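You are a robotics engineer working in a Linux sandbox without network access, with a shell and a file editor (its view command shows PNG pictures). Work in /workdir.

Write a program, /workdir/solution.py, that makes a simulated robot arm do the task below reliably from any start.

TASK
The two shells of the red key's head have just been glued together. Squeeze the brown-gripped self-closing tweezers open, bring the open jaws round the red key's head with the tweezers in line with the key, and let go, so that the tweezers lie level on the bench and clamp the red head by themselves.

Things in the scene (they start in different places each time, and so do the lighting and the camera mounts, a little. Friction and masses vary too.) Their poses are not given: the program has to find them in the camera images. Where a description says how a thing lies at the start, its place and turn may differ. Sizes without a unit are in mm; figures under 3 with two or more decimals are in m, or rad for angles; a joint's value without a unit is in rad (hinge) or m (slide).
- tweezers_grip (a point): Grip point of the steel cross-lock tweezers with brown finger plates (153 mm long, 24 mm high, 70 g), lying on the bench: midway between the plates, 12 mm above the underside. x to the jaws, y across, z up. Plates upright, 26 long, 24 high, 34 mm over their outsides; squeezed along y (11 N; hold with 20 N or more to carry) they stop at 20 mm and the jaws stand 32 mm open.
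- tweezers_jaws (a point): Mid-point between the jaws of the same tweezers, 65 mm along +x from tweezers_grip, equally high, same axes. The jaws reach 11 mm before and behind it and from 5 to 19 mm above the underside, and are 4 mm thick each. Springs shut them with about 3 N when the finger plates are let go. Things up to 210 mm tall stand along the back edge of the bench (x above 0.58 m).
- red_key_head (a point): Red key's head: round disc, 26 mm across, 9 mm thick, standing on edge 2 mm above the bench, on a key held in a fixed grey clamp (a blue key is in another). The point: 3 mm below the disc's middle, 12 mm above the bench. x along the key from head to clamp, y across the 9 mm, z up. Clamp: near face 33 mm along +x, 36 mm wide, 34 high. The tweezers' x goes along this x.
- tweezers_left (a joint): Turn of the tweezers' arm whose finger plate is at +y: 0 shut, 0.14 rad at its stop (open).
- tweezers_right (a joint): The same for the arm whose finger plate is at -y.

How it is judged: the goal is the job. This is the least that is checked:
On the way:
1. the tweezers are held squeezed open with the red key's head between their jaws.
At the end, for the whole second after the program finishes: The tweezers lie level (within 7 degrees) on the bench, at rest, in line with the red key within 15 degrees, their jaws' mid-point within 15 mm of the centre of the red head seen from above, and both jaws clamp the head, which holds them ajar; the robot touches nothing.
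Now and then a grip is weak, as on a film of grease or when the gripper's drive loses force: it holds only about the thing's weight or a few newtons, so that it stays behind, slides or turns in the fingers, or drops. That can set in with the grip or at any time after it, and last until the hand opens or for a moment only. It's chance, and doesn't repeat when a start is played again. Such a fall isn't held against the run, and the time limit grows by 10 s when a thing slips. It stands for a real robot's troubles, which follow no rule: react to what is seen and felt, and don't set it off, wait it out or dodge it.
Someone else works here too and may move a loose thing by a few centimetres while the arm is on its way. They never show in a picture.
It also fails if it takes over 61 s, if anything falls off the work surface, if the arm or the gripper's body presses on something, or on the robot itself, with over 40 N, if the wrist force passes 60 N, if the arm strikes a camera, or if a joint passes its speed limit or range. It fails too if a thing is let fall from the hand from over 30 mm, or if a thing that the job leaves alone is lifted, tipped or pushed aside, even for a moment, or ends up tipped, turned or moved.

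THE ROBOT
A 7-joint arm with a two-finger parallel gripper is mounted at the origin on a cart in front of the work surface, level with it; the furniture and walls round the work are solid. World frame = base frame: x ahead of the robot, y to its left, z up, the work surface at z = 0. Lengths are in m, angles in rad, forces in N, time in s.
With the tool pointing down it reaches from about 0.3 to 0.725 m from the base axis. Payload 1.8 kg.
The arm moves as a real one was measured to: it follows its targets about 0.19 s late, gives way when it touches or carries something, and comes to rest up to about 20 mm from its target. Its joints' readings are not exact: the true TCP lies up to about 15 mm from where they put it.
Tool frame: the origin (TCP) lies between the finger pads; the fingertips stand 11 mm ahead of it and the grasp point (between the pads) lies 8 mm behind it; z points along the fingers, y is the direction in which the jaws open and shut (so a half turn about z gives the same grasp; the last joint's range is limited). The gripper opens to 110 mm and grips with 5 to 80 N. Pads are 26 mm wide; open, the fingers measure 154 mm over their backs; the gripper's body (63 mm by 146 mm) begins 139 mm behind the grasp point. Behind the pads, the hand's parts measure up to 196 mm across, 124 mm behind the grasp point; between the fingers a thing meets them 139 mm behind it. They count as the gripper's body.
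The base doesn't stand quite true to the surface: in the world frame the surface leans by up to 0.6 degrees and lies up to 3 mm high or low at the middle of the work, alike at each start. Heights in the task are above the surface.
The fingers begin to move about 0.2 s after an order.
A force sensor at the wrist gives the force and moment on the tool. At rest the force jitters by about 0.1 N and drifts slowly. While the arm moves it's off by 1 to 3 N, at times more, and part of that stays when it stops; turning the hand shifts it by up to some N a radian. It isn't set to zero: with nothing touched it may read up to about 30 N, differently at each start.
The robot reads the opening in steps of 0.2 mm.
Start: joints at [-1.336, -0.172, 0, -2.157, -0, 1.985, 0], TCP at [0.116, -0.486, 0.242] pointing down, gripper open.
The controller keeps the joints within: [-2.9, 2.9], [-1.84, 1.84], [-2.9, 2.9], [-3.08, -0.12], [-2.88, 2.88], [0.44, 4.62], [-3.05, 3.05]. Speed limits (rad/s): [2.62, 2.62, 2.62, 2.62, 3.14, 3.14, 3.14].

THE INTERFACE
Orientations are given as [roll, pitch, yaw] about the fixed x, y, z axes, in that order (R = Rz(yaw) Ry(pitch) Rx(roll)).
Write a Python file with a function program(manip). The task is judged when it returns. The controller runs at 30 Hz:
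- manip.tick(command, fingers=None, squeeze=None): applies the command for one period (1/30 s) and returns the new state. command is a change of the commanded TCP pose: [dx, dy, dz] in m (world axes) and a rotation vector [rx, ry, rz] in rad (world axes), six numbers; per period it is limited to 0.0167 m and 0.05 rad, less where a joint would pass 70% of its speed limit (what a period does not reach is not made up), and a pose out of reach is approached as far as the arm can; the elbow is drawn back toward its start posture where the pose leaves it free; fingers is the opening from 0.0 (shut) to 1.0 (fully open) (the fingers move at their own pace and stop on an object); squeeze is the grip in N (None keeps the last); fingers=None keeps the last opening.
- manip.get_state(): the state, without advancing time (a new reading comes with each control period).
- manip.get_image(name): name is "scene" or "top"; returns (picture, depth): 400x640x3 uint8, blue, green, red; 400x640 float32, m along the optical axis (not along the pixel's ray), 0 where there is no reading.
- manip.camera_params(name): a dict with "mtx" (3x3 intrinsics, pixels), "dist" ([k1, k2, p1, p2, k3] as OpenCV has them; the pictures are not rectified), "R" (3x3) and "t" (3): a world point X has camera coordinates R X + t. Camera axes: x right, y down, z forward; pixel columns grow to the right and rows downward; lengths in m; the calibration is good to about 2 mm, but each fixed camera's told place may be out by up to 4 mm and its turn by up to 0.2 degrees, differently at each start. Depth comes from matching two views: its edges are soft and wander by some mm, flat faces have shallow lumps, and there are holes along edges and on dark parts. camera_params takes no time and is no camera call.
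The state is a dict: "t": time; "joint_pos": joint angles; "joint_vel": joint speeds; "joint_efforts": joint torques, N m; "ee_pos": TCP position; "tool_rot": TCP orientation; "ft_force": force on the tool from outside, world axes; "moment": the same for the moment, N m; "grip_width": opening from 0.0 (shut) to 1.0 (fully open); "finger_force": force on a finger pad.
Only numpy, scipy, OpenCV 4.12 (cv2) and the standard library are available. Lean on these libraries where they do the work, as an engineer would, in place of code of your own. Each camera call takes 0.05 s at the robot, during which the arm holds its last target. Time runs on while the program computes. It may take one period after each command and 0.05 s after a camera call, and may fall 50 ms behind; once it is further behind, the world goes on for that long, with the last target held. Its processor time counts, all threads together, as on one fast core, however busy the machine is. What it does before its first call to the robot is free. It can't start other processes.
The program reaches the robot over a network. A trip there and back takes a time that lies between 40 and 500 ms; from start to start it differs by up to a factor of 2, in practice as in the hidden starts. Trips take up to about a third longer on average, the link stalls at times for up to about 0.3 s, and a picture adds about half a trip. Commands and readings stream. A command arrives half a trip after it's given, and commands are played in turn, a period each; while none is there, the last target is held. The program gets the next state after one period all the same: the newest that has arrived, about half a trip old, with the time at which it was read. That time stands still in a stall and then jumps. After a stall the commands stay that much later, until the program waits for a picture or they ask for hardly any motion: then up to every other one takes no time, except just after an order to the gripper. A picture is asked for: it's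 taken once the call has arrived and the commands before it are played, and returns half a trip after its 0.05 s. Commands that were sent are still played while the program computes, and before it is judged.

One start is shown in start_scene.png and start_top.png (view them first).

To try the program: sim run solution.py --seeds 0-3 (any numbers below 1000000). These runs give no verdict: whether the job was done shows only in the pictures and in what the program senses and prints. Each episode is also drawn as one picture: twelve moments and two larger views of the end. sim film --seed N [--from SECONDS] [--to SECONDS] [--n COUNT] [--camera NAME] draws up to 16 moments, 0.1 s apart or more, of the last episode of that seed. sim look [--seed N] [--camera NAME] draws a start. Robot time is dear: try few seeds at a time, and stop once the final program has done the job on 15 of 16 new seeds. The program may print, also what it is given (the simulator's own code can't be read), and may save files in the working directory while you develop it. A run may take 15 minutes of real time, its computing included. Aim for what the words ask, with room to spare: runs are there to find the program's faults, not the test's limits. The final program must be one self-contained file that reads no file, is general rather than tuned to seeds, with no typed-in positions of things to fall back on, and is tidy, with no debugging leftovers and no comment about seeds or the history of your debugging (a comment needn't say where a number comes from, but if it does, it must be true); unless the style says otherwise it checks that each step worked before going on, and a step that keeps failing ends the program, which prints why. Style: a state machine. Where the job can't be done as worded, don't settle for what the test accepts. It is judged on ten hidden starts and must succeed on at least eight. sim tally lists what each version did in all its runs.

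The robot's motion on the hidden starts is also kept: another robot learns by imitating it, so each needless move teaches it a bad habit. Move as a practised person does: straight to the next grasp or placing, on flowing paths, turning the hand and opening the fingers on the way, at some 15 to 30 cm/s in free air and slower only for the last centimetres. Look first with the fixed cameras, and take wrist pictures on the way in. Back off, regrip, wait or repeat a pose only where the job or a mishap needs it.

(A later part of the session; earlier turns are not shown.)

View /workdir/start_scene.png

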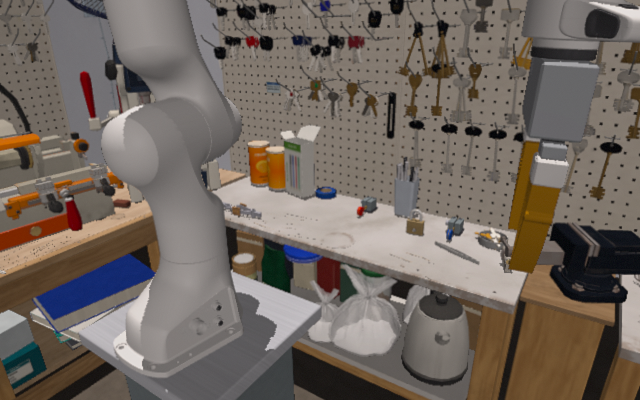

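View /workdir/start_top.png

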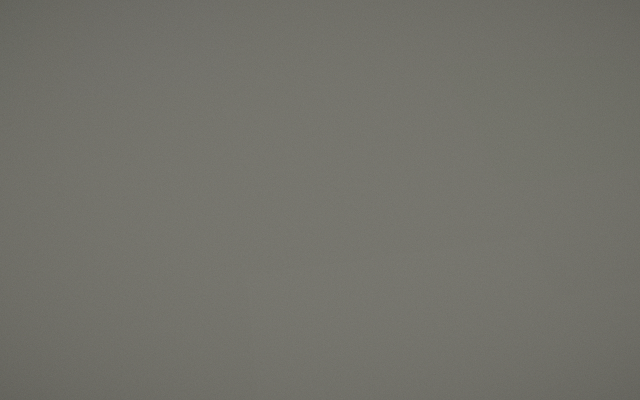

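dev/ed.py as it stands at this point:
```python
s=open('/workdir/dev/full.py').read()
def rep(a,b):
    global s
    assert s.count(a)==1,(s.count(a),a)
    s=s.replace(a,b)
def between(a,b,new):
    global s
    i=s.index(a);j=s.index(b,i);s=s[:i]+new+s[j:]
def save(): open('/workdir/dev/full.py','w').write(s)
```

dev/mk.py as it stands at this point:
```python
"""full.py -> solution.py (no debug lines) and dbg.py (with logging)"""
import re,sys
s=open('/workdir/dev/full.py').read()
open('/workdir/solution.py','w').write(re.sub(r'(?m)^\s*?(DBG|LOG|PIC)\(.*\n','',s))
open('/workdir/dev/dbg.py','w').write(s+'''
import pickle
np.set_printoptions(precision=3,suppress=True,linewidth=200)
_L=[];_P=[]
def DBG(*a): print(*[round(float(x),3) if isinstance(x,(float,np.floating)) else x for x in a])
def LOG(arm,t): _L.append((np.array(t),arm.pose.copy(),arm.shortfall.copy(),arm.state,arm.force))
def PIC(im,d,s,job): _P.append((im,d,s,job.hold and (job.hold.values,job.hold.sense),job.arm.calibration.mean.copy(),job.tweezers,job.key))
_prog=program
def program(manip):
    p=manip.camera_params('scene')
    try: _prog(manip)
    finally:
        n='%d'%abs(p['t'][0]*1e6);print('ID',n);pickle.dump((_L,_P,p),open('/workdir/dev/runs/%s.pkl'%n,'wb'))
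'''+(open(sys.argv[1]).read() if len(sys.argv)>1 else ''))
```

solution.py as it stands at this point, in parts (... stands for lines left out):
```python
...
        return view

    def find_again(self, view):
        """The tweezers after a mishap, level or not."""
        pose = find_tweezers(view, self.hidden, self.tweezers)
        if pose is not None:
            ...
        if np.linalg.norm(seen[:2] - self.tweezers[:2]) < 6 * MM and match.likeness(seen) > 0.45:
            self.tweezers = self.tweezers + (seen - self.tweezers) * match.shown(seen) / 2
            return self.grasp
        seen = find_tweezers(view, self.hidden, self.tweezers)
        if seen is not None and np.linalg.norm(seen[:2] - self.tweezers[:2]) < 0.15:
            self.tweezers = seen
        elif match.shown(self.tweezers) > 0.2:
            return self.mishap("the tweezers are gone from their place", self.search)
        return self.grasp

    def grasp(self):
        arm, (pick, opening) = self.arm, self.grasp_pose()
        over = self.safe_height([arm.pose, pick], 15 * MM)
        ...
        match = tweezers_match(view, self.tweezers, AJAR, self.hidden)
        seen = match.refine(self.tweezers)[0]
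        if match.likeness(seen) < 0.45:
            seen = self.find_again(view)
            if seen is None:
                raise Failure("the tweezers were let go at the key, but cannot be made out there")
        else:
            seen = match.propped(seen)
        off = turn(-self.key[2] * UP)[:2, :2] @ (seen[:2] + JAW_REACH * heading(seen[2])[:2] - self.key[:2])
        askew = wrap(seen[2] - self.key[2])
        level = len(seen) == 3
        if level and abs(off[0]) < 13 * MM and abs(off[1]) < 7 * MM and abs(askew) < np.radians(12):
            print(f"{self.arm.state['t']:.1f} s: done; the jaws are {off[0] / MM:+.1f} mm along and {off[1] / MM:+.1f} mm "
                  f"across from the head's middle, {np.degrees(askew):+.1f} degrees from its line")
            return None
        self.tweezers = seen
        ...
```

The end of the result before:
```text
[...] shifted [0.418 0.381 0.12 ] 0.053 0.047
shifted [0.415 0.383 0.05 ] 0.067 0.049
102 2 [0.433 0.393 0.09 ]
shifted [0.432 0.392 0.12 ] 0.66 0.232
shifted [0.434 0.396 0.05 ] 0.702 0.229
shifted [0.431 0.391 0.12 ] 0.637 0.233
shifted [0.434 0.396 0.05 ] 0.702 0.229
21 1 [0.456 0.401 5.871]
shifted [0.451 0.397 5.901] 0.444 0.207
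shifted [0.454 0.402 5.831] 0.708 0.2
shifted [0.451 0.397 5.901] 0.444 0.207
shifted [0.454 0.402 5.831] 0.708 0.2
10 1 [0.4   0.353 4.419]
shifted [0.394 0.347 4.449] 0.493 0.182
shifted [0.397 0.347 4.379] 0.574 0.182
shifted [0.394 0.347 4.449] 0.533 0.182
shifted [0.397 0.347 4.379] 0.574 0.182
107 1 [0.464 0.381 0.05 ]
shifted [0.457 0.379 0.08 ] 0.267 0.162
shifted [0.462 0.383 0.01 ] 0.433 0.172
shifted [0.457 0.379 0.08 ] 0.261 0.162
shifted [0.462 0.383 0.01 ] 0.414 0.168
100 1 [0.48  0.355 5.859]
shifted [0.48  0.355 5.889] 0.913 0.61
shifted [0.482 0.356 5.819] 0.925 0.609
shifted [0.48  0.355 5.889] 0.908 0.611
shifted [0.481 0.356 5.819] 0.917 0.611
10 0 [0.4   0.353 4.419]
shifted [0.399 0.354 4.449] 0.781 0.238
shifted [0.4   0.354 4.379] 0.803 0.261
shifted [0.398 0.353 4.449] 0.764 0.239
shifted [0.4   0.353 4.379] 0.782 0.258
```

```bash
cd /workdir/dev; python3 - <<'E'
from ed import *
between("        seen = find_tweezers(view, self.hidden, self.tweezers)\n        DBG('refound'","    def grasp(self)",'''        seen = self.find_again(view)
        DBG('refound',seen)
        shift = np.inf if seen is None else np.linalg.norm(seen[:2] - self.tweezers[:2])
        if 10 * MM < shift < 0.15:
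            print(f"{self.arm.state['t']:.1f} s: the tweezers have been moved by {shift / MM:.0f} mm")
            self.tweezers = seen
        elif shift >= 0.15 and match.shown(self.tweezers) > 0.2:
            return self.mishap("the tweezers are gone from their place", self.search)
        return self.grasp

''')
rep('"""The tweezers after a mishap, level or not."""','"""The tweezers after they have been moved or dropped, level or not."""')
save()
E
python3 mk.py; cd ..; python3 -m pyflakes solution.py 2>&1 | head; awk 'length>120' solution.py; wc solution.py; sed -n 1,480p solution.py
```

```bash
cd /workdir; sleep 2; sed -n '481,$p' solution.py
```

```text
        rings = [ring(12.3, s * pad, s * (pad + thick), z) for thick, z in ((1.5, 11), (19.3, -22.5), (33, -59.5), (40, -107))]
        starts = [np.r_[pose[:2] + away[:2] * 55 * MM * abs(slope) / away[2], pose[2], slope] for slope in (-0.3, -0.15, 0.15, 0.3)]
    return BenchMatch(view, shape, window, brown / (np.percentile(plates, 60) if len(plates) else 0.3), hidden, view.top)
        return self.camera.draw(self.shape.at(turn(error[3:]) @ self.rot, self.pos + error[:3]), self.window, self.behind)
            feet = [(x * MM, side * (opening / 2 + y * MM)) for x in (-13, 0, 13) for y in (2, 12, 22) for side in (1, -1)]
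        self.arm.move((at_height(target, min(target[2] + 25 * MM, top)), 0.1), (at_height(target, top), 0.18), settle=0.15)
            return arm.force[2] > (4.5 if above < 10 * MM else 7) or self.bumped() or (above > 18 * MM and not self.gripping())
            print(f"{self.arm.state['t']:.1f} s: done; the jaws are {off[0] / MM:+.1f} mm along and {off[1] / MM:+.1f} mm "
 1104  6715 54067 solution.py
"""Clamp the red key's head with the self-closing tweezers.

The "top" camera's view is blocked, so all seeing is done with "scene": simple models of the
key, the tweezers and the hand are drawn into the picture and moved until they match it.
Seeing the hand in the same picture as the things takes out the errors of joints and camera.
"""
from collections import Counter, deque

import cv2
import numpy as np
from scipy.ndimage import uniform_filter1d
from scipy.spatial.transform import Rotation

cv2.setNumThreads(1)

MM = 1e-3
UP = np.array([0.0, 0.0, 1.0])
FLIP = np.diag([1.0, -1.0, -1.0])      # tool axes of a hand that points down
FULL_OPENING = 110 * MM
FINGERTIP = 11 * MM                    # ahead of the TCP
JAW_REACH = 65 * MM                    # from the tweezers' grip point to their jaws
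WORK_X, WORK_Y = (0.30, 0.60), 0.46    # the part of the bench that is searched
LYING_TOP, PROPPED_TOP = 31 * MM, 55 * MM     # heights that the tweezers stay under
PERIOD = 1 / 30


def wrap(angle):
    return (angle + np.pi) % (2 * np.pi) - np.pi


def turn(rotvec):
    return cv2.Rodrigues(np.asarray(rotvec, float))[0]


def heading(yaw):
    return np.array([np.cos(yaw), np.sin(yaw), 0.0])


def yaw_of(rot):
    return np.arctan2(rot[1, 0], rot[0, 0])


# ------------------------------------------------------------------ models (sizes in mm)

BLOCK_FACES = np.array([[3, 2, 1, 0], [4, 5, 6, 7], [0, 1, 5, 4], [1, 2, 6, 5], [2, 3, 7, 6], [3, 0, 4, 7]])


class Shape:
    """Outward-facing quadrilaterals; the tinted ones carry the colour the thing is known by."""

    def __init__(self, quads, tinted):
        self.quads, self.tinted = quads, tinted

    def at(self, rot, pos):
        return Shape(self.quads @ rot.T + pos, self.tinted)


def join(*parts):
    return Shape(np.concatenate([p.quads for p in parts]), np.concatenate([p.tinted for p in parts]))


def block(corners, tinted=False):
    """A convex solid between two quadrilaterals."""
    corners = np.array(corners, float) * MM
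    quads = corners[BLOCK_FACES]
    normals = np.cross(quads[:, 2] - quads[:, 0], quads[:, 3] - quads[:, 1])
    inward = (normals * (quads.mean(1) - corners.mean(0))).sum(1) < 0
    quads[inward] = quads[inward, ::-1]
    return Shape(quads, np.full(6, tinted))


def bar(a, b, thick, low, high, tinted=False):
    """An upright strip from a to b, both (x, y)."""
    a, b = np.array(a, float), np.array(b, float)
    side = np.array([a[1] - b[1], b[0] - a[0]]) * thick / 2 / np.linalg.norm(b - a)
    return block([(*c, z) for z in (low, high) for c in (a - side, b - side, b + side, a + side)], tinted)


def hand_shape(opening):
    """The gripper in the tool frame."""
    def ring(half, y0, y1, z):
        return [(-half, y0, z), (half, y0, z), (half, y1, z), (-half, y1, z)]

    parts = [block(ring(24.8, -73, 73, -147) + ring(24.8, -73, 73, -218))]
    pad = opening / MM / 2
    for s in (1, -1):
        rings = [ring(12.3, s * pad, s * (pad + thick), z) for thick, z in ((1.5, 11), (19.3, -22.5), (33, -59.5), (40, -107))]
        parts += [block(a + b, True) for a, b in zip(rings, rings[1:])]
        parts.append(block([c for z in (-107, -147) for c in ring(14.5, s * (pad + 13), s * (pad + 43), z)]))
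    return join(*parts)


def tweezers_shape(angle):
    """The tweezers, their arms turned open by angle; the origin is under the grip point."""
    parts = [bar((-75, 0), (-54, 0), 7, 5, 19), bar((-55, 0), (-45, 0), 10, 0, 23)]
    pivot = np.array([-50 * MM, 0, 0])
    for s, crossing in ((1, (14, 18)), (-1, (6, 10))):
        line = [(-46, 3 * s), (-29, 9.5 * s), (-12, 11 * s), (12, 14 * s), (22, 11 * s)]
        arm = join(*[bar(a, b, 2.5, 6, 18) for a, b in zip(line, line[1:])],
                   bar((-13, 13.7 * s), (13, 17.3 * s), 3, 0, 24, True),
                   bar((22, 11 * s), (45, -7 * s), 2.5, *crossing),
                   bar((45, -7 * s), (55, -3 * s), 2.5, 6, 18),
                   bar((54, -2.5 * s), (76, -2 * s), 4, 5, 19))
        rot = turn(-s * angle * UP)
        parts.append(arm.at(rot, pivot - rot @ pivot))
    return join(*parts)


def key_shape():
    """The red key in its clamp; the origin is under the middle of the head."""
    chord = bar((-12.8, 0), (12.8, 0), 9, -3.4, 3.4, True)
    disc = [chord.at(turn([0, a, 0]), 15 * MM * UP) for a in np.arange(6) * np.pi / 6]
    return join(*disc, bar((10, 0), (18, 0), 8, 10.5, 19.5, True), bar((18, 0), (33, 0), 2, 11, 19),
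                bar((33, 0), (63, 0), 31, 0, 33), bar((48, 15), (48, 22), 7, 22, 29))


SHUT, AJAR, OPEN = (tweezers_shape(a) for a in (0.0, 0.04, 0.14))
KEY = key_shape()


# ------------------------------------------------------------------ seeing

def blur(image, sigma):
    return cv2.GaussianBlur(image, (0, 0), sigma)


def grow(mask, pixels):
    return cv2.dilate(mask.astype(np.uint8), np.ones((2 * pixels + 1,) * 2, np.uint8)) > 0


class Camera:
    """The scene camera with its distortion taken out."""
    SIZE = (640, 400)
    FINE = 3        # models are drawn this much finer than the picture

    def __init__(self, params):
        self.mtx, self.rot, self.shift = params["mtx"], params["R"], params["t"]
        self.pos = -self.rot.T @ self.shift
        self.maps = cv2.initUndistortRectifyMap(self.mtx, params["dist"], None, self.mtx, self.SIZE, cv2.CV_32FC1)
        u, v = np.meshgrid(*map(np.arange, self.SIZE))
        self.to_ray = np.linalg.inv(self.mtx).T
        self.rays = (np.dstack([u, v, np.ones_like(u)]) @ (self.to_ray @ self.rot)).astype(np.float32)

    def rectify(self, image):
        return cv2.remap(image.astype(np.float32), *self.maps, cv2.INTER_LINEAR)

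    def project(self, points):
        """Pixel places and depths of world points."""
        c = (points @ self.rot.T + self.shift) @ self.mtx.T
        return c[..., :2] / c[..., 2:], c[..., 2]

    def window(self, shape, margin):
        """The part of the picture round a shape, as a pair of slices."""
        pixels = self.project(shape.quads)[0].reshape(-1, 2)
        low = np.clip(pixels.min(0) - margin, 0, np.subtract(self.SIZE, 4)).astype(int)
        high = np.clip(pixels.max(0) + margin, low + 4, self.SIZE).astype(int)
        return np.s_[low[1]:high[1], low[0]:high[0]]

    def draw(self, shape, window, behind):
        """Per pixel: the share the shape covers, the share it tints, and the depth with it there."""
        k, (height, width) = self.FINE, behind.shape
        corner = np.array([window[1].start, window[0].start])
        pixels, depths = self.project(shape.quads)
        fine = (pixels - corner + 0.5) * k - 0.5
        a, b = fine[:, 2] - fine[:, 0], fine[:, 3] - fine[:, 1]
        area = a[:, 0] * b[:, 1] - a[:, 1] * b[:, 0]
        front = np.flatnonzero(area < -1e-3)
        front = front[np.argsort(-depths[front].mean(1))]
        fine, a, b, area, near = fine[front], a[front], b[front], area[front], 1 / depths[front]
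        index = np.zeros((height * k, width * k), np.uint8)
        for i, polygon in enumerate(np.rint(fine * 16).astype(np.int32), 1):
            cv2.fillConvexPoly(index, polygon, i, cv2.LINE_8, 4)

        def paint(values):
            table = np.zeros(256, np.float32)
            table[1:len(values) + 1] = values
            return cv2.LUT(index, table)

        def shrink(image):
            return cv2.resize(image, (width, height), interpolation=cv2.INTER_AREA)

        # Over a flat face, 1 / depth is linear in the pixel coordinates.
        da, db = near[:, 2] - near[:, 0], near[:, 3] - near[:, 1]
        du, dv = (da * b[:, 1] - db * a[:, 1]) / area, (db * a[:, 0] - da * b[:, 0]) / area
        nearness = paint(near[:, 0] - du * fine[:, 0, 0] - dv * fine[:, 0, 1])
        nearness += paint(du) * np.arange(width * k, dtype=np.float32)
        nearness += paint(dv) * np.arange(height * k, dtype=np.float32)[:, None]
        nearness = cv2.min(cv2.max(nearness, paint(near.min(1))), paint(near.max(1)))
        cover = shrink(paint(np.ones(len(front))))
        depth = cover * cover / (shrink(nearness) + 1e-9) + (1 - cover) * behind
        return cover, shrink(paint(shape.tinted[front])), np.minimum(depth, behind)


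class Bench:
    """The work surface as the camera sees it: its plane, its colour and its front edge."""

    def __init__(self, camera, colour, depth):
        points = camera.pos + camera.rays[::2, ::2] * depth[::2, ::2, None]
        near = in_work_area(points) & (abs(points[..., 2]) < 20 * MM)
        points, colours = points[near], colour[::2, ::2][near]
        terms = np.c_[points[:, :2], np.ones(len(points))]
        self.plane = np.array([0, 0, np.median(points[:, 2])])
        for limit in (10 * MM, 5 * MM, 4 * MM, 4 * MM):
            flat = abs(points[:, 2] - terms @ self.plane) < limit
            self.plane = np.linalg.lstsq(terms[flat], points[flat, 2], rcond=None)[0]
        self.edge = np.percentile(points[flat & (abs(points[:, 1]) < 0.25), 0], 0.5)
        self.lean = turn([self.plane[1], -self.plane[0], 0])
        self.white = np.percentile(colours[flat], 60, axis=0).astype(np.float32)
        self.sink = (camera.rays @ np.r_[self.plane[:2], -1]).astype(np.float32)   # height lost per unit of depth
        self.depth = np.float32(self.height(camera.pos)) / np.maximum(self.sink, 0.05)

    def height(self, points):
        return points[..., 2] - points[..., :2] @ self.plane[:2] - self.plane[2]

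    def point(self, xy, height=0.0):
        return np.array([xy[0], xy[1], self.plane @ [xy[0], xy[1], 1] + height])

    def frame(self, pose):
        """Rotation and origin of a thing that lies at (x, y, yaw). A fourth number is for tweezers
        with one end propped up: their slope up to the jaws, while the other end rests on the bench."""
        slope = pose[3] if len(pose) > 3 else 0.0
        lift = max(55 * MM * slope, -13 * MM * slope, -76 * MM * slope - 5 * MM)
        return self.lean @ turn(pose[2] * UP) @ turn([0, -slope, 0]), self.point(pose, lift)


def in_work_area(points):
    return (points[..., 0] > WORK_X[0]) & (points[..., 0] < WORK_X[1]) & (abs(points[..., 1]) < WORK_Y)


class View:
    """One picture: colours relative to the bench's, depths (NaN in holes) and heights.
    Whatever is higher than top is taken not to be the tweezers."""

    def __init__(self, camera, picture, depth, bench, top):
        colour, valid = camera.rectify(picture), camera.rectify(depth > 0)
        self.depth = np.where(valid > 0.5, camera.rectify(depth) / np.maximum(valid, 0.5), np.float32(np.nan))
        self.camera, self.bench = camera, bench or Bench(camera, colour, self.depth)
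        self.blue, self.green, self.red = (c / w for c, w in zip(cv2.split(colour), self.bench.white))
        self.height = (self.bench.depth - self.depth) * self.bench.sink
        # The robot and tall things hide the bench; they spoil depths further out than colours.
        far_above = self.height > 0.12
        self.top, self.covered = top, grow(far_above, 1) | grow(self.height > top, 2) & ~grow(far_above, 7)

    def points(self, where):
        return self.camera.pos + self.camera.rays[where] * self.depth[where][..., None]

    def outline(self, shape, pose, margin):
        """The mask of a thing that lies on the bench, grown by margin pixels."""
        shape = shape.at(*self.bench.frame(pose))
        window, mask = self.camera.window(shape, margin + 1), np.zeros(self.depth.shape, bool)
        mask[window] = grow(self.camera.draw(shape, window, self.bench.depth[window])[0] > 0.3, margin)
        return mask

    def places(self, mask, least):
        """The mask's patches on low things in the work area, largest first, as (pixels, middle)."""
        mask = mask & ~(self.height < 3 * MM) & ~self.covered
        rows, cols = np.nonzero(mask)
        depth = self.bench.depth[mask] - 16 * MM / np.maximum(self.bench.sink[mask], 0.05)
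        points = self.camera.pos + self.camera.rays[mask] * depth[:, None]
        labels = cv2.connectedComponents(mask.astype(np.uint8))[1][mask]
        patches = [labels == i for i in np.unique(labels[in_work_area(points)])]
        patches = sorted((p for p in patches if p.sum() >= least), key=np.sum, reverse=True)
        return [((rows[p], cols[p]), points[p].mean(0)) for p in patches]


def soften(residual):
    """Rescale residuals so that their squares grow only logarithmically."""
    return np.sign(residual) * np.sqrt(np.log1p(residual * residual))


def descend(residuals, start, steps, rounds):
    """Damped Gauss-Newton; steps are coarse, since a drawing changes in jumps.
    Returns the parameters, the cost and the curvature."""
    x, steps = np.array(start, float), np.asarray(steps, float)
    r = residuals(x)
    for i in range(rounds):
        probes = np.diag(steps) * (-1) ** i
        jac = np.array([residuals(x + p) - r for p in probes], float)
        curvature = jac @ jac.T
        move = -probes @ np.linalg.solve(curvature + 1e-3 * np.eye(len(x)), jac @ r)
        best = None
        for gain in (1, 2, 4):
            trial = residuals(x + gain * move)
            if trial @ trial >= (r @ r if best is None else best[1] @ best[1]):
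                break
            best = x + gain * move, trial
        if best is not None:
            x, r = best
        elif i:
            break
    return x, float(r @ r), curvature / np.outer(steps, steps)


class Relief:
    """Heights of the things that stand on the bench, from above."""
    CELL, CORNER, SIZE = 5 * MM, np.array([0.25, -0.7]), (110, 280)

    def __init__(self, view, ignored=False):
        depth = np.nan_to_num(view.depth)
        crisp = cv2.morphologyEx(depth, cv2.MORPH_GRADIENT, np.ones((3, 3), np.uint8)) < 45 * MM
        raised = crisp & np.logical_not(ignored) & (depth > 0) & (view.height > 9 * MM) & (view.height < 0.25)
        self.heights = np.zeros(self.SIZE, np.float32)
        np.maximum.at(self.heights, self.cells(view.points(raised)), view.height[raised])
        self.heights[[0, -1]] = self.heights[:, [0, -1]] = 0
        low = (view.height > -8 * MM) & (view.height < PROPPED_TOP + 10 * MM)
        self.feet = np.zeros_like(low)      # the pixels that show their lowest parts
        self.feet[low] = grow(self.heights > 31 * MM, 2)[self.cells(view.points(low))]

    def cells(self, points):
        cells = np.clip((points[..., :2] - self.CORNER) / self.CELL, 0, np.subtract(self.SIZE, 1)).astype(int)
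        return cells[..., 0], cells[..., 1]

    def under(self, points, cells=3):
        """The height of whatever stands under each point or within some cells of it."""
        return cv2.dilate(self.heights, np.ones((2 * cells + 1,) * 2, np.uint8))[self.cells(points)]


class BenchMatch:
    """Compares a picture with a thing lying on the bench: by height, by its tint, and by
    being darker than the bench (which shadows are too, so stray darkness counts little)."""

    def __init__(self, view, shape, window, tint, hidden, top):
        self.view, self.shape, self.window = view, shape, window
        self.behind, self.sink = view.bench.depth[window], view.bench.sink[window]
        height = view.height[window]
        self.seen = ~hidden
        self.on_bench = self.seen & ~grow(height < -8 * MM, 1)
        self.felt = self.on_bench & np.isfinite(height) & ~grow(height > top, 2)
        self.height = np.nan_to_num(height)
        flat = self.felt & (abs(self.height) < 5 * MM)
        light = view.blue[window]
        lit = np.percentile(light[flat], 80) if flat.any() else 1.0
        self.dark = np.clip((0.97 - light / lit) / 0.4, 0, 1)
        self.tint = np.clip(tint, 0, 1)

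    def expect(self, pose):
        placed = self.shape.at(*self.view.bench.frame(pose))
        cover, tint, depth = self.view.camera.draw(placed, self.window, self.behind)
        return blur(cover, 0.6), blur(tint, 0.6), blur((self.behind - depth) * self.sink, 1.2)

    def residuals(self, pose):
        cover, tint, height = self.expect(pose)
        excess = cover - self.dark
        return soften(np.concatenate([
            (height - self.height)[self.felt] / (6 * MM),
            (tint - self.tint)[self.seen] / 0.35,
            np.where(excess > 0, excess / 0.45, excess / 0.9)[self.on_bench]]))

    def cost(self, pose):
        return float(np.square(self.residuals(pose)).sum())

    def refine(self, pose, rounds=5):
        return descend(self.residuals, pose, (2 * MM, 2 * MM, 0.04, 0.03)[:len(pose)], rounds)[:2]

    def propped(self, pose):
        """The tweezers' pose with its slope added, if they clearly do not lie level; else as it is."""
        away = self.view.bench.point(pose) - self.view.camera.pos
        # What is higher is nearer along the same line of sight.
        starts = [np.r_[pose[:2] + away[:2] * 55 * MM * abs(slope) / away[2], pose[2], slope] for slope in (-0.3, -0.15, 0.15, 0.3)]
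        sloped, cost = min((self.refine(start, 4) for start in starts), key=lambda fit: fit[1])
        return sloped if abs(sloped[3]) > 0.09 and cost < self.cost(pose) - 45 else pose

    def shown(self, pose):
        """The share of the thing that nothing hides."""
        cover = self.expect(pose)[0]
        return cover[self.seen].sum() / (cover.sum() + 1e-9)

    def likeness(self, pose):
        """0 to 1: how well heights and tint agree in and round the thing; less if little of it shows."""
        cover, tint, height = self.expect(pose)
        near = grow(cover > 0.2, 3)

        def agreement(a, b, slack):
            return max((2 * a @ b + slack) / (a @ a + b @ b + slack), 0)

        shown = min(self.shown(pose) / 0.2, 1)
        felt, seen = near & self.felt, near & self.seen
        return shown * agreement(height[felt], self.height[felt], 1e-9) * agreement(tint[seen], self.tint[seen], 0.5)


def surroundings(view, centre, reach):
    """The window that holds everything low within reach of a point on the bench."""
    ring = join(*[bar((-reach / MM, 0), (reach / MM, 0), 1, 0, 34).at(turn(a * UP), view.bench.point(centre))
                  for a in np.arange(4) * np.pi / 4])
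    return view.camera.window(ring, 3)


def find_key(view):
    """Pose (x, y, yaw) of the red head, or None."""
    redness = view.red - np.maximum(view.green, view.blue)
    red = (redness > 0.45 * view.red) & (redness > 0.15) & (view.green < view.blue + 0.3 * redness)
    for patch, head in view.places(red, 4):
        window = surroundings(view, head, 85 * MM)
        match = BenchMatch(view, KEY, window, redness[window] / np.percentile(redness[patch], 40),
                           grow(view.height[window] > 45 * MM, 1), 45 * MM)
        start = min(([head[0], head[1], yaw] for yaw in np.arange(-np.pi, np.pi, 0.25)), key=match.cost)
        pose = match.refine(start, 8)[0]
        if match.likeness(pose) > 0.6:
            return pose
    return None


def tweezers_match(view, centre, shape, hidden, reach=100 * MM):
    window = surroundings(view, centre, reach)
    hidden = hidden[window] | view.covered[window] | (abs(view.points(window)[..., 1]) > WORK_Y)
    brown = view.red[window] - view.blue[window]
    plates = brown[~hidden & (brown > 0.08)]
    return BenchMatch(view, shape, window, brown / (np.percentile(plates, 60) if len(plates) else 0.3), hidden, view.top)


def find_tweezers(view, hidden, near=None):
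    """The tweezers' pose (x, y, yaw), or None. near is the pose they were last known to have."""
    brown = view.red - view.blue
    mask = (brown > 0.08) & (brown > 0.15 * view.red) & (abs(view.green - view.blue - 0.42 * brown) < 0.22 * brown)
    places = []
    for _, place in view.places(mask & ~hidden, 2):
        if all(np.linalg.norm(place - p) > 60 * MM for p in places):
            places.append(place)
    if near is not None:
        places.sort(key=lambda p: np.linalg.norm(p[:2] - near[:2]))
    found = []
    for place in places[:6]:
        match = tweezers_match(view, place, SHUT, hidden)
        # The patch is one of the plates, so the grip point lies to its side.
        starts = [np.r_[(place + 16 * MM * heading(yaw + np.pi / 2))[:2], yaw] for yaw in np.arange(32) * np.pi / 16]
        starts.sort(key=match.cost)
        pose = min((match.refine(start, 3) for start in starts[:3]), key=lambda fit: fit[1])[0]
        if pose[0] < WORK_X[1] - 30 * MM and abs(pose[1]) < WORK_Y - 20 * MM:
            found.append((match.likeness(pose), pose, match))
            if found[-1][0] > 0.65:
                break
    likeness, pose, match = max(found, key=lambda f: f[0], default=(0, None, None))
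    if likeness < 0.5:
        return None
    # Jaws and tail look much alike; in doubt, they point the way they did before.
    fits = [match.refine(pose + [0, 0, half]) for half in (0, np.pi)]
    return min(fits, key=lambda fit: fit[1] - (0 if near is None else 15 * np.cos(fit[0][2] - near[2])))[0]


def find_shifted(view, hidden, old):
    """The tweezers a few centimetres from their old pose and pointing as before, or None.
    One end is enough for this, so it serves when the robot's shoulder hides the plates."""
    match = tweezers_match(view, old, SHUT, hidden, 130 * MM)
    starts = old[:2] + np.mgrid[-40:41:8, -40:41:8].reshape(2, -1).T * MM

    def residuals(xy):
        return match.residuals(np.r_[xy, old[2]])

    start = min(starts, key=lambda xy: np.square(residuals(xy)).sum())
    pose = np.r_[descend(residuals, start, (2 * MM, 2 * MM), 5)[0], old[2]]
    return pose if match.likeness(pose) > 0.5 else None


class HandMatch:
    """Compares a picture with the hand: by the fingers' orange and by the depth of its faces."""

    def __init__(self, view, shape, rot, pos):
        self.camera, self.shape, self.rot, self.pos = view.camera, shape, rot, pos
        self.window = window = view.camera.window(shape.at(rot, pos), 10)
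        self.depth = view.depth[window]
        self.behind = np.full(self.depth.shape, 3, np.float32)
        cover, fingers, depth = self.draw(np.zeros(6))
        inside = cover > 0.99
        self.free = ~grow(self.depth < depth[inside].min() - 60 * MM, 3)
        beyond = self.depth > depth[inside].max() + 40 * MM
        orange = view.red[window] - view.blue[window]
        own = grow(fingers > 0.5, 3) & self.free & ~beyond & (orange > 0.15)
        self.shown = own.sum() / fingers.sum()
        level = np.median(orange[own]) if own.any() else 1.0
        self.orange = np.clip(orange / (0.9 * level), 0, 1)
        # Orange things further back would blur the fingers' outline.
        far_orange = beyond & (self.orange > 0.5) & ~grow(np.isfinite(self.depth) & ~beyond, 1)
        self.seen = self.free & ~grow(far_orange, 3)

    def draw(self, error):
        return self.camera.draw(self.shape.at(turn(error[3:]) @ self.rot, self.pos + error[:3]), self.window, self.behind)

    def focus(self, error, sigma):
        """Choose the pixels to compare, for an error that is right to within about sigma pixels."""
        cover, fingers, depth = self.draw(error)
```

```text
        self.sigma = sigma
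        self.outline = self.seen & grow(fingers > 0.5, int(2 * sigma) + 1)
        self.target = blur(self.orange * self.seen, sigma)[self.outline]
        steps = cv2.morphologyEx(depth, cv2.MORPH_GRADIENT, np.ones((3, 3), np.uint8)) > 15 * MM
        self.faces = self.free & (cover > 0.99) & ~grow(steps, 2) & (abs(depth - self.depth) < 30 * MM)
        self.ribbed = fingers[self.faces] > 0.5

    def residuals(self, error):
        _, fingers, depth = self.draw(error)
        outline = blur(np.minimum(blur(fingers, 0.6) / 0.9, 1) * self.seen, self.sigma)[self.outline] - self.target
        beyond = (self.depth - depth)[self.faces]
        # Neighbouring pixels err alike, so each counts for little; less still where it may see through the ribs.
        weight = np.where(self.ribbed & (beyond > 0), 0.04, 0.12)
        return np.concatenate([0.35 * soften(outline / 0.25), weight * soften(beyond / (5 * MM))])

    def fit(self, mean, spread):
        """The hand's error (shift, turn) from a prior mean and covariance, and its new covariance."""
        weight = np.linalg.cholesky(np.linalg.inv(spread)).T
        error = mean
        for sigma, step, rounds in ((3, 3, 3), (0.6, 1, 4)):
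            self.focus(error, sigma)
            error, _, curvature = descend(lambda e: np.r_[self.residuals(e), weight @ (e - mean)], error,
                                          step * np.repeat([MM, 0.01], 3), rounds)
        return error, np.linalg.inv(curvature)


class Hold:
    """How the tweezers sit in the hand: the grip point's place along tool x and z, their pitch
    between the pads, and whether the jaws point along +x (sense 1) or -x (sense -1)."""

    def __init__(self, along, ahead, pitch, sense):
        self.values, self.sense = np.array([along, ahead, pitch]), sense
        self.rot = turn([0, pitch, 0]) @ FLIP @ np.diag([sense, sense, 1.0])
        self.pos = np.array([along, 0, ahead]) - 12 * MM * self.rot[:, 2]
        self.shape = OPEN.at(self.rot, self.pos)

    def hand_for(self, rot, pos):
        """The hand's frame that brings the tweezers to the given one."""
        hand = rot @ self.rot.T
        return hand, pos - hand @ self.pos


def find_hold(view, empty_depth, fingers, rot, pos, believed):
    """The hold as the picture shows it, given the depth picture of the scene without the hand."""
    reach = join(*[OPEN.at(turn([0, pitch, 0]), 0) for pitch in (-0.8, 0, 0.8)])
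    window = view.camera.window(reach.at(rot, pos), 6)
    depth, light = view.depth[window], view.blue[window]
    distance = view.camera.project(pos)[1]
    # Depth beyond the hand only tells that nothing is there; holes lie along edges and tell nothing.
    limit = np.float32(distance + 0.25)
    behind = np.fmin(np.where(empty_depth[window] > distance - 0.05, empty_depth[window], limit), limit)
    valid = np.isfinite(depth) & ~grow(depth < distance - 0.15, 3)
    depth = np.minimum(depth, limit)[valid]
    bright = np.clip((light - 0.75) / 0.2, 0, 1)

    def residuals(values, sense):
        shape = join(fingers, Hold(*values, sense).shape).at(rot, pos)
        cover, _, drawn = view.camera.draw(shape, window, behind)
        doubt = soften((values - believed.values) / (4 * MM, 2 * MM, 0.02))
        return np.concatenate([0.5 * soften((blur(drawn, 1.1)[valid] - depth) / (25 * MM)),
                               0.5 * soften((blur(cover, 0.6) * bright).ravel() / 0.6), 2 * doubt])

    fits = []
    for sense in (believed.sense, -believed.sense):
        starts = [believed.values + [along, 0, pitch] for along in np.array([0, -10, 10, -20, 20]) * MM
                  for pitch in (0, -0.2, 0.2, -0.45, 0.45, -0.8, 0.8)]
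        start = min(starts, key=lambda values: np.square(residuals(values, sense)).sum())
        values, cost, _ = descend(lambda v: residuals(v, sense), start, (2 * MM, 1.5 * MM, 0.04), 4)
        fits.append((cost + 10 * (sense != believed.sense), Hold(*values, sense)))
    return min(fits, key=lambda fit: fit[0])[1]


# ------------------------------------------------------------------ moving
# A hand pose is six numbers: the TCP, the tilt about world x and y, and the yaw (not wrapped).

def frame_of(pose):
    return turn([pose[3], pose[4], 0]) @ turn(pose[5] * UP) @ FLIP, pose[:3]


def pose_of(rot, pos, yaw_near):
    tilt = np.cross(UP, -rot[:, 2])
    tilt /= np.sinc(np.arcsin(min(np.linalg.norm(tilt), 1)) / np.pi)
    return np.r_[pos, tilt[:2], yaw_near + wrap(yaw_of(turn(-tilt) @ rot) - yaw_near)]


def at_height(pose, z):
    return np.r_[pose[:2], z, pose[3:]]


class Calibration:
    """Kalman filter for the gap between the hand's reading and where the camera sees the hand.
    Its state: offsets of the 7 joints, the camera's shift and turn, and a further turn of the hand."""
    LINKS = ((0, 0.333, 0), (0, 0, -1), (0, 0.316, 1), (0.0825, 0, 1), (-0.0825, 0.384, -1), (0, 0, 1), (0.088, 0, 1))

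    def __init__(self):
        self.eye = np.zeros(3)
        self.mean = np.zeros(16)
        self.spread = np.diag(np.repeat([0.012, 3 * MM, 0.002, 0.0], [7, 3, 3, 3]) ** 2)

    def jacobian(self, state):
        rot, origin, axes, origins = np.eye(3), np.zeros(3), [], []
        for (a, d, twist), angle in zip(self.LINKS, state["joint_pos"]):
            origin = origin + a * rot[:, 0]
            rot = rot @ turn([twist * np.pi / 2, 0, 0]) @ turn(angle * UP)
            origin = origin + d * rot[:, 2]
            axes.append(rot[:, 2])
            origins.append(origin)
        one, none, tcp = np.eye(3), np.zeros((3, 3)), state["ee_pos"]
        return np.block([[np.cross(axes, tcp - origins).T, one, np.cross(one, tcp - self.eye).T, none],
                         [np.transpose(axes), none, one, one]])

    def error(self, state):
        return self.jacobian(state) @ self.mean

    def update(self, view, shape, state):
        self.eye = view.camera.pos
        self.spread += np.diag(np.repeat([0, 1.5 * MM, 0, 0.006], [7, 3, 3, 3]) ** 2)
        jac = self.jacobian(state)
        mean, spread = jac @ self.mean, jac @ self.spread @ jac.T
        rot = Rotation.from_euler("xyz", state["tool_rot"]).as_matrix()
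        match = HandMatch(view, shape, rot, state["ee_pos"])
        if match.shown > 0.15:
            seen, seen_spread = match.fit(mean, spread)
            gain = self.spread @ jac.T @ np.linalg.inv(spread)
            self.mean += gain @ (seen - mean)
            self.spread -= gain @ (spread - seen_spread) @ gain.T


class Arm:
    """Follows paths given in the camera's world. The arm is late and sticks short of its target,
    so the shortfall is learnt whenever it moves slowly, and added to the command."""
    TURN_SPEED = 1.25

    def __init__(self, manip):
        self.manip, self.calibration = manip, Calibration()
        self.state = manip.get_state()
        self.pose = np.r_[np.zeros(5), self.state["tool_rot"][2]]
        self.forces = deque(maxlen=3)
        self.read(self.state)
        self.sent = deque([self.reading] * 45, maxlen=45)
        self.lag = 12.0                    # periods from a command to its reading
        self.shortfall = np.zeros(6)
        self.tare()

    def read(self, state):
        self.state = state
        self.reading = pose_of(Rotation.from_euler("xyz", state["tool_rot"]).as_matrix(), state["ee_pos"], self.pose[5])
        self.error = self.calibration.error(state)
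        self.pose = self.reading + self.error
        self.opening = state["grip_width"] * FULL_OPENING
        self.forces.append(state["ft_force"])

    def tare(self):
        self.rest_force = np.median(self.forces, axis=0)

    @property
    def force(self):
        return np.median(self.forces, axis=0) - self.rest_force

    @property
    def target(self):
        return self.sent[-1] + self.error - self.shortfall

    def step(self, target, opening=None, squeeze=None, learn=True):
        command = target - self.error + self.shortfall
        last = self.sent[-1]
        command = last + (command - last) / max(1, np.linalg.norm((command - last)[:3]) / 0.016,
                                                np.linalg.norm((command - last)[3:]) / 0.049)
        twist = Rotation.from_matrix(frame_of(command)[0] @ frame_of(last)[0].T).as_rotvec()
        self.sent.append(command)
        before, time = self.reading, self.state["t"]
        self.read(self.manip.tick(np.r_[command[:3] - last[:3], twist],
                                  fingers=None if opening is None else opening / FULL_OPENING, squeeze=squeeze))
        if learn and self.state["t"] > time:
            self.learn((self.reading - before) / (self.state["t"] - time))

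    def learn(self, velocity):
        sent = np.array(self.sent)[::-1]
        lag = int(round(self.lag))
        if np.linalg.norm(velocity[:3]) > 0.15:
            self.lag += 0.1 * (min(np.linalg.norm(sent[:, :3] - self.reading[:3], axis=1).argmin(), 36) - self.lag)
        speed = np.maximum(abs(velocity), abs(sent[max(lag - 3, 0)] - sent[lag + 3]) / (6 * PERIOD))
        if np.linalg.norm(speed[:2]) > 0.05 or speed[5] > 0.25:
            self.shortfall *= 0.9
            return
        limit = np.repeat([20 * MM, 0.06], 3)
        news = np.clip(sent[lag] - self.reading - self.shortfall, -limit / 2, limit / 2)
        news[2] *= speed[2] < 0.035
        self.shortfall = np.clip(self.shortfall + 0.1 * news, -limit, limit)

    def plan(self, *legs):
        """Targets, one a period, through the legs (pose, speed) with the corners rounded."""
        poses, times = [self.target], [0.0]
        for pose, speed in legs:
            change = pose - poses[-1]
            times.append(times[-1] + max(np.linalg.norm(change[:3]) / speed,
                                         np.linalg.norm(change[3:]) / self.TURN_SPEED, 1e-3))
            poses.append(pose)
        clock = np.arange(-5 * PERIOD, times[-1] + 7 * PERIOD, PERIOD)
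        path = np.column_stack([np.interp(clock, times, column) for column in np.transpose(poses)])
        for width in (7, 5):
            path = uniform_filter1d(path, width, axis=0, mode="nearest")
        return path

    def move(self, *legs, until=lambda: False, settle=0.0, **gripper):
        """Follow the legs and hold the end for settle seconds. Returns False if until() ended it."""
        path = self.plan(*legs)
        for target in [*path, *[path[-1]] * int(settle / PERIOD)]:
            self.step(target, **gripper)
            gripper = {}
            if until():
                return False
        return True

    def wait(self, seconds, until=lambda: False, learn=True, **gripper):
        """Hold the target for seconds plus the arm's lag. Returns True if until() ended it."""
        target = self.target
        for _ in range(int(seconds / PERIOD + self.lag)):
            if until():
                return True
            self.step(target, learn=learn, **gripper)
            gripper = {}
        return until()

    def ease(self):
        """Stop pressing down: bring the commanded height back to the hand's."""
        self.shortfall[2] = 0
        target = self.target
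        for z in np.linspace(target[2], max(self.pose[2] - 1 * MM, target[2]), 4):
            self.step(at_height(target, z), learn=False)


# ------------------------------------------------------------------ the job

class Failure(Exception):
    """The job cannot be finished."""


class Job:
    """A state machine: each state is a method that returns the next, or None when the job is done.

    survey > approach > grasp > squeeze > carry > aim > lower > release > check is the way when all goes well;
    set_down, back_off and search lead back to approach after a mishap."""
    TRAVEL, CARRY, DESCENT, CREEP = 0.28, 0.24, 0.08, 0.025     # m/s
    FREE = 46 * MM                         # from this opening on, the fingers are off the plates
    SQUEEZE = 35.0
    TIP_GAP = 4 * MM                       # fingertips above the bench at the grasp
    BACK = 0.572                           # the hand stays in front of the tall things
    WRIST_RANGE = 2.95
    LAST_TRY = 58.0                        # no new grasp is begun after this time
    TRIES = 4

    def __init__(self, manip):
        self.manip, self.arm = manip, Arm(manip)
        self.camera = Camera(manip.camera_params("scene"))
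        self.bench = self.relief = self.empty_depth = self.hidden = None
        self.key = self.tweezers = self.hold = None
        self.mishaps = Counter()

    def run(self):
        state = self.survey
        while state:
            state = state()
            if state == self.approach and self.arm.state["t"] > self.LAST_TRY:
                raise Failure("no time is left for another try")

    def mishap(self, what, remedy):
        print(f"{self.arm.state['t']:.1f} s: {what}")
        self.mishaps[what] += 1
        if self.mishaps[what] >= self.TRIES:
            raise Failure(f"{what}, {self.TRIES} times")
        return remedy

    # -- senses

    def look(self, top=LYING_TOP):
        """Take a picture and find the hand in it."""
        picture, depth = self.manip.get_image("scene")
        state = self.manip.get_state()
        view = View(self.camera, picture, depth, self.bench, top)
        shape = hand_shape(state["grip_width"] * FULL_OPENING)
        self.arm.calibration.update(view, join(shape, self.hold.shape) if self.hold else shape, state)
        self.arm.read(state)
        self.arm.tare()
        return view

    def find_again(self, view):
        """The tweezers after they have been moved or dropped, level or not."""
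        pose = find_tweezers(view, self.hidden, self.tweezers)
        if pose is not None:
            return tweezers_match(view, pose, SHUT, self.hidden).propped(pose)
        if self.tweezers is not None and not self.in_plain_view(self.tweezers, 0.1):
            return find_shifted(view, self.hidden, self.tweezers)
        return None

    def bumped(self):
        force = self.arm.force
        return np.linalg.norm(force[:2]) > 15 or not -15 < force[2] < 28

    def gripping(self):
        """Whether the fingers hold the plates at their stop."""
        return 16 * MM < self.arm.opening < 23 * MM and self.arm.state["finger_force"] > 12

    def in_plain_view(self, point, margin):
        """Whether the line of sight to a point passes the robot's shoulder by margin."""
        eye, ray = self.camera.pos[:2], point[:2] - self.camera.pos[:2]
        return (eye[1] * ray[0] - eye[0] * ray[1]) / np.linalg.norm(ray) < -margin

    def tip_height(self):
        return self.bench.height(self.arm.pose[:3]) - FINGERTIP

    # -- plans

    def wrist_yaw(self, pose):
        """The yaw nearest to the pose's that the last joint can reach there."""
        bearing = np.arctan2(pose[1], pose[0])
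        return np.clip(pose[5], bearing - self.WRIST_RANGE, bearing + self.WRIST_RANGE)

    def jaw_goal(self):
        """The tweezers' pose with the jaws on the head; deeper if the plates would overhang the bench."""
        along = heading(self.key[2])[:2]
< truncated lines 322-341 >
...place = self.hand_pose(self.jaw_goal(), hold, pick[5])
                askew = abs(np.sin(pick[5] - self.tweezers[2])) + 2 * abs(np.sin(place[5] - self.key[2]))
                early = 0.5 if np.linalg.norm(pick[:2] - self.arm.pose[:2]) > 0.3 else 1.5
                options.append((early * abs(pick[5] - yaw) + abs(place[5] - pick[5]) + 20 * askew, pick))
        pose = min(options, key=lambda option: option[0])[1]
        across = np.sin(pose[5])
        excess = pose[0] + 73 * MM * abs(across) + 31 * MM * abs(np.cos(pose[5])) - self.BACK
        lean = np.clip(excess / (0.15 * max(abs(across), 0.3)), 0, 0.25)
        pose[3:5] -= lean * np.sign(across) * heading(pose[5])[:2]
        opening = self.widest_opening(68 * MM if lean < 0.19 else 56 * MM)
        pose[2] += lean * (opening / 2 + 15 * MM)
        return pose, opening

    def widest_opening(self, most):
        """The opening, up to most, at which the fingers find room on both sides of the plates."""
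        axes = turn(self.tweezers[2] * UP)[:2, :2].T
        for opening in np.arange(most, 51 * MM, -6 * MM):
            feet = [(x * MM, side * (opening / 2 + y * MM)) for x in (-13, 0, 13) for y in (2, 12, 22) for side in (1, -1)]
            if not self.relief.under(feet @ axes + self.tweezers[:2], 1).any():
                return opening
        return 50 * MM

    def safe_height(self, poses, reach):
        """The TCP height at which all within reach of the hand's x axis passes over the things
        along the way, with room for thin tops that the depth picture misses."""
        way = np.concatenate([np.linspace(a, b, 30) for a, b in zip(poses, poses[1:])])
        axes = np.c_[np.cos(way[:, 5]), np.sin(way[:, 5])]
        points = np.concatenate([way[:, :2] + r * axes for r in np.linspace(-reach, reach, 7)]
                                + [way[:, :2] + r * axes[:, ::-1] * [-1, 1] for r in (-35 * MM, 35 * MM)])
        tallest = self.relief.under(points[points[:, 0] < self.BACK - 25 * MM]).max(initial=20 * MM)
        return self.bench.point(poses[-1], min(tallest, 70 * MM) + 28 * MM + FINGERTIP + self.TIP_GAP)[2]

    def route(self, goal):
        """Poses from the hand to goal, bowed outward to keep clear of the robot's base."""
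        start = self.arm.target
        middle = (start[:2] + goal[:2]) / 2
        radius = np.linalg.norm(middle)
        bow = middle / radius * np.clip(0.41 - radius, 0, 0.15 * np.linalg.norm(goal[:2] - start[:2]))
        share = np.linspace(0, 1, 41)[1:, None]
        return start + share * (goal - start) + 4 * share * (1 - share) * np.r_[bow, np.zeros(4)]

    def free_spot(self):
        """The nearest pose where the tweezers, as they point now, lie clear of things and in view."""
        rot, pos = frame_of(self.arm.pose)
        yaw = yaw_of(rot @ self.hold.rot)
        spots = np.mgrid[self.bench.edge + 0.05:self.BACK - 0.08:0.01, -0.2:WORK_Y - 0.1:0.01].reshape(2, -1).T
        spots = spots[[self.in_plain_view(spot, 0.1) for spot in spots]]
        outline = np.mgrid[-0.08:0.081:0.02, -0.04:0.041:0.02].reshape(2, -1).T @ turn(yaw * UP)[:2, :2].T
        taken = (self.relief.under(spots[:, None] + outline) > 0).sum(1)
        return np.r_[spots[np.argmin(np.linalg.norm(spots - pos[:2], axis=1) + 0.1 * taken)], yaw]

    # -- small moves

    def open_fingers(self):
        """Open slowly while the jaws close, then on until the plates are free."""
        arm, target = self.arm, self.arm.target
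        for opening in [*np.linspace(arm.opening, 36 * MM, 10), self.widest_opening(62 * MM)]:
            arm.step(target, opening=opening, learn=False)
        if not arm.wait(0.9, until=lambda: arm.opening > self.FREE, learn=False):
            raise Failure("the fingers do not open")

    def rise(self):
        """Straight up from the plates, until the fingers hide nothing."""
        target = self.arm.target
        top = max(self.bench.point(target, 75 * MM + FINGERTIP)[2], target[2])
        self.hold = None
        self.arm.shortfall[:] = 0          # what was learnt going down would push sideways going up
        self.arm.move((at_height(target, min(target[2] + 25 * MM, top)), 0.1), (at_height(target, top), 0.18), settle=0.15)

    # -- states

    def survey(self):
        view = self.look()
        self.bench, self.relief, self.empty_depth = view.bench, Relief(view), view.depth
        self.key = find_key(view)
        if self.key is None:
            return self.mishap("the red key is not to be seen", self.survey)
        self.hidden = self.relief.feet | view.outline(KEY, self.key, 1)
        self.tweezers = find_tweezers(view, self.hidden)
        if self.tweezers is None:
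            return self.mishap("the tweezers are not to be seen", self.search)
        self.relief = Relief(view, view.outline(SHUT, self.tweezers, 3))
        return self.approach

    def search(self):
        """Look for the tweezers from aside, where the arm hides least of the bench."""
        side = np.array([0.26, -0.38, 0.2, 0, 0, self.arm.pose[5]])
        side[5] = self.wrist_yaw(side)
        self.arm.move(*[(pose, self.TRAVEL) for pose in self.route(side)], settle=0.8)
        found = self.find_again(self.look(PROPPED_TOP))
        if found is None:
            return self.mishap("the tweezers are not to be seen", self.search)
        self.tweezers = found
        return self.approach

    def approach(self):
        """Go above the tweezers, or as near as leaves them in view, and see if they are still there."""
        pick, opening = self.grasp_pose()
        if np.linalg.norm(pick[:2] - self.arm.pose[:2]) < 0.2:
            return self.grasp
        route = self.route(at_height(pick, self.safe_height(self.route(pick)[-10:], 15 * MM)))
        if not self.in_plain_view(pick, 0.09):
            route = [route[0], *[pose for pose in route[1:] if self.in_plain_view(pose, 0.13)]]
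        if not self.arm.move(*[(pose, self.TRAVEL) for pose in route], until=self.bumped, settle=0.25, opening=opening):
            return self.mishap("the hand met something on its way", self.back_off)
        view = self.look(LYING_TOP if len(self.tweezers) == 3 else PROPPED_TOP)
        match = tweezers_match(view, self.tweezers, SHUT, self.hidden)
        seen = match.refine(self.tweezers)[0]
        if np.linalg.norm(seen[:2] - self.tweezers[:2]) < 6 * MM and match.likeness(seen) > 0.45:
            self.tweezers = self.tweezers + (seen - self.tweezers) * match.shown(seen) / 2
            return self.grasp
        seen = self.find_again(view)
        shift = np.inf if seen is None else np.linalg.norm(seen[:2] - self.tweezers[:2])
        if 10 * MM < shift < 0.15:
            print(f"{self.arm.state['t']:.1f} s: the tweezers have been moved by {shift / MM:.0f} mm")
            self.tweezers = seen
        elif shift >= 0.15 and match.shown(self.tweezers) > 0.2:
            return self.mishap("the tweezers are gone from their place", self.search)
        return self.grasp

    def grasp(self):
        arm, (pick, opening) = self.arm, self.grasp_pose()
        over = self.safe_height([arm.pose, pick], 15 * MM)
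        far = np.linalg.norm(pick[:2] - arm.pose[:2]) > 30 * MM or abs(pick[5] - arm.pose[5]) > 0.3
        legs = [(at_height(pick, over), self.CARRY)] if far else []
        legs += [(at_height(pick, pick[2] + 32 * MM), self.DESCENT), (at_height(pick, pick[2] + 8 * MM), self.DESCENT),
                 (pick, self.CREEP)]

        def touched():
            return arm.force[2] > (5 if self.tip_height() < 12 * MM else 8) or self.bumped()

        def arrived():
            off = frame_of(pick)[0].T @ (arm.pose - pick)[:3]
            return (abs(off) < (3.5 * MM, 6 * MM, 2 * MM)).all()

        if arm.move(*legs, until=touched, opening=opening):
            arm.wait(0.6, until=lambda: arrived() or touched())
        if touched():
            arm.ease()
            if arm.pose[2] > pick[2] + 7 * MM:
                return self.mishap("the fingers came down on something", self.back_off)
        return self.squeeze

    def squeeze(self):
        arm = self.arm
        if not arm.wait(0.9, until=self.gripping, learn=False, opening=0.0, squeeze=self.SQUEEZE):
            if not 20 * MM < arm.opening < 38 * MM or arm.state["finger_force"] > 15:
                return self.mishap("the fingers missed the plates", self.back_off)
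            self.open_fingers()
            return self.mishap("the grip was too weak to open the tweezers", self.squeeze)
        rot, pos = frame_of(arm.pose)
        lying, origin = self.bench.frame(self.tweezers)
        grip, jaws = rot.T @ (origin + 12 * MM * lying[:, 2] - pos), rot.T @ lying[:, 0]
        self.hold = Hold(grip[0], grip[2], -np.arctan(jaws[2] / jaws[0]), np.sign(jaws[0]))
        return self.carry

    def carry(self):
        arm = self.arm
        start = arm.target
        place = self.hand_pose(self.jaw_goal(), self.hold, start[5])
        corners = [start, place]
        turning_room = self.BACK - 95 * MM
        if start[0] > turning_room and abs(place[5] - start[5]) > 0.2:
            corners.insert(1, np.r_[turning_room, start[1] + 0.1 * (place[1] - start[1]), start[2], 0, 0, start[5]])
        height = self.safe_height(corners, 77 * MM)
        legs = [(at_height(start, max(height - 8 * MM, start[2])), 0.14)]
        legs += [(at_height(pose, height), self.CARRY) for pose in corners[1:]]
        if arm.move(*legs, until=lambda: self.bumped() or not self.gripping(), settle=0.25):
            return self.aim
        return self.mishap("the hand met something on its way", self.set_down) if self.gripping() else self.slipped

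    def slipped(self):
        """The grip has changed: bring the arm to a halt and feel what is left of it."""
        rot, pos = frame_of(self.arm.pose)
        self.tweezers = np.r_[pos[:2], yaw_of(rot @ self.hold.rot)]
        self.arm.wait(0.0)
        if self.gripping():
            return self.mishap("the grip faltered", self.carry)
        if self.arm.opening < 10 * MM:
            return self.mishap("the tweezers slipped out of the fingers", self.back_off)
        return self.mishap("the grip went slack", self.set_down)

    def aim(self):
        """Above the key: see where the hand is and how the tweezers sit in it."""
        view = self.look()
        if not self.gripping():
            return self.slipped
        believed = self.hold
        self.hold = find_hold(view, self.empty_depth, hand_shape(self.arm.opening), *frame_of(self.arm.pose), believed)
        along, ahead, pitch = self.hold.values
        tip_gap = ahead + 12 * MM - FINGERTIP - 13 * MM * abs(pitch)
        if abs(along) > 16 * MM or not -2.5 * MM < tip_gap < 18 * MM or abs(pitch) > 0.2:
            return self.mishap("the tweezers have shifted in the fingers", self.set_down)
        if self.hold.sense != believed.sense:
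            return self.mishap("the tweezers are held tail first", self.carry)
        return self.lower

    def lower(self):
        """Bring the jaws down astride the head until the tweezers rest on the bench."""
        arm = self.arm
        place = self.hand_pose(self.jaw_goal(), self.hold, arm.pose[5])

        def stopped():
            above = arm.pose[2] - place[2]
            # Once the jaws are astride the head, a slack grip only lets them close on it early.
            return arm.force[2] > (4.5 if above < 10 * MM else 7) or self.bumped() or (above > 18 * MM and not self.gripping())

        if arm.move((at_height(place, place[2] + 36 * MM), self.DESCENT), (at_height(place, place[2] + 12 * MM), 0.05),
                    (at_height(place, place[2] - 12 * MM), 0.8 * self.CREEP), until=stopped):
            arm.wait(0.3, until=stopped)
        pressed = arm.force[2] > 3
        arm.ease()
        off = arm.pose - place
        if self.gripping() and pressed and off[2] < 9 * MM and np.linalg.norm(off[:2]) < 7 * MM:
            return self.release
        if not self.gripping():
            return self.release if off[2] < 9 * MM else self.slipped
        what = "the jaws did not come down round the head"
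        return self.mishap(what, self.set_down if self.mishaps[what] else self.carry)

    def release(self):
        self.tweezers = self.jaw_goal()
        self.open_fingers()
        self.rise()
        return self.check

    def check(self):
        view = self.look()
        match = tweezers_match(view, self.tweezers, AJAR, self.hidden)
        seen = match.refine(self.tweezers)[0]
        if match.likeness(seen) < 0.45:
            seen = self.find_again(view)
            if seen is None:
                raise Failure("the tweezers were let go at the key, but cannot be made out there")
        else:
            seen = match.propped(seen)
        off = turn(-self.key[2] * UP)[:2, :2] @ (seen[:2] + JAW_REACH * heading(seen[2])[:2] - self.key[:2])
        askew = wrap(seen[2] - self.key[2])
        level = len(seen) == 3
        if level and abs(off[0]) < 13 * MM and abs(off[1]) < 7 * MM and abs(askew) < np.radians(12):
            print(f"{self.arm.state['t']:.1f} s: done; the jaws are {off[0] / MM:+.1f} mm along and {off[1] / MM:+.1f} mm "
                  f"across from the head's middle, {np.degrees(askew):+.1f} degrees from its line")
            return None
        self.tweezers = seen
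        return self.mishap("the tweezers do not clamp the head squarely", self.approach)

    def set_down(self):
        """Lay badly held tweezers on a free spot, pressing them level, so as to take them anew."""
        arm = self.arm
        self.tweezers = self.free_spot()
        spot = self.hand_pose(self.tweezers, Hold(0, 0, 0, self.hold.sense), arm.pose[5])
        height = max(self.safe_height([arm.pose, spot], 77 * MM), arm.pose[2])
        legs = [(at_height(arm.target, height), 0.14), (at_height(spot, height), self.CARRY)]
        legs = legs if np.linalg.norm(spot[:2] - arm.pose[:2]) > 15 * MM else []

        def down():
            return arm.force[2] > (5 if arm.pose[2] < spot[2] + 10 * MM else 12) or arm.opening < 10 * MM

        if arm.move(*legs, (at_height(spot, spot[2] + 25 * MM), self.DESCENT),
                    (at_height(spot, spot[2] - 8 * MM), self.CREEP), until=down):
            arm.wait(0.3, until=down)
        arm.ease()
        self.tweezers[:2] = arm.pose[:2]
        return self.back_off

    def back_off(self):
        """Open, rise and find the tweezers again."""
        if self.arm.opening < self.FREE:
            self.open_fingers()
        self.rise()
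        view = self.look(PROPPED_TOP)
        found = self.find_again(view)
        if found is None or np.linalg.norm(found[:2] - self.tweezers[:2]) > 0.15 \
                or tweezers_match(view, found, SHUT, self.hidden).shown(found) < 0.4:
            return self.search
        self.tweezers = found
        return self.approach


def program(manip):
    try:
        Job(manip).run()
    except Failure as reason:
        print(f"gave up: {reason}")
```

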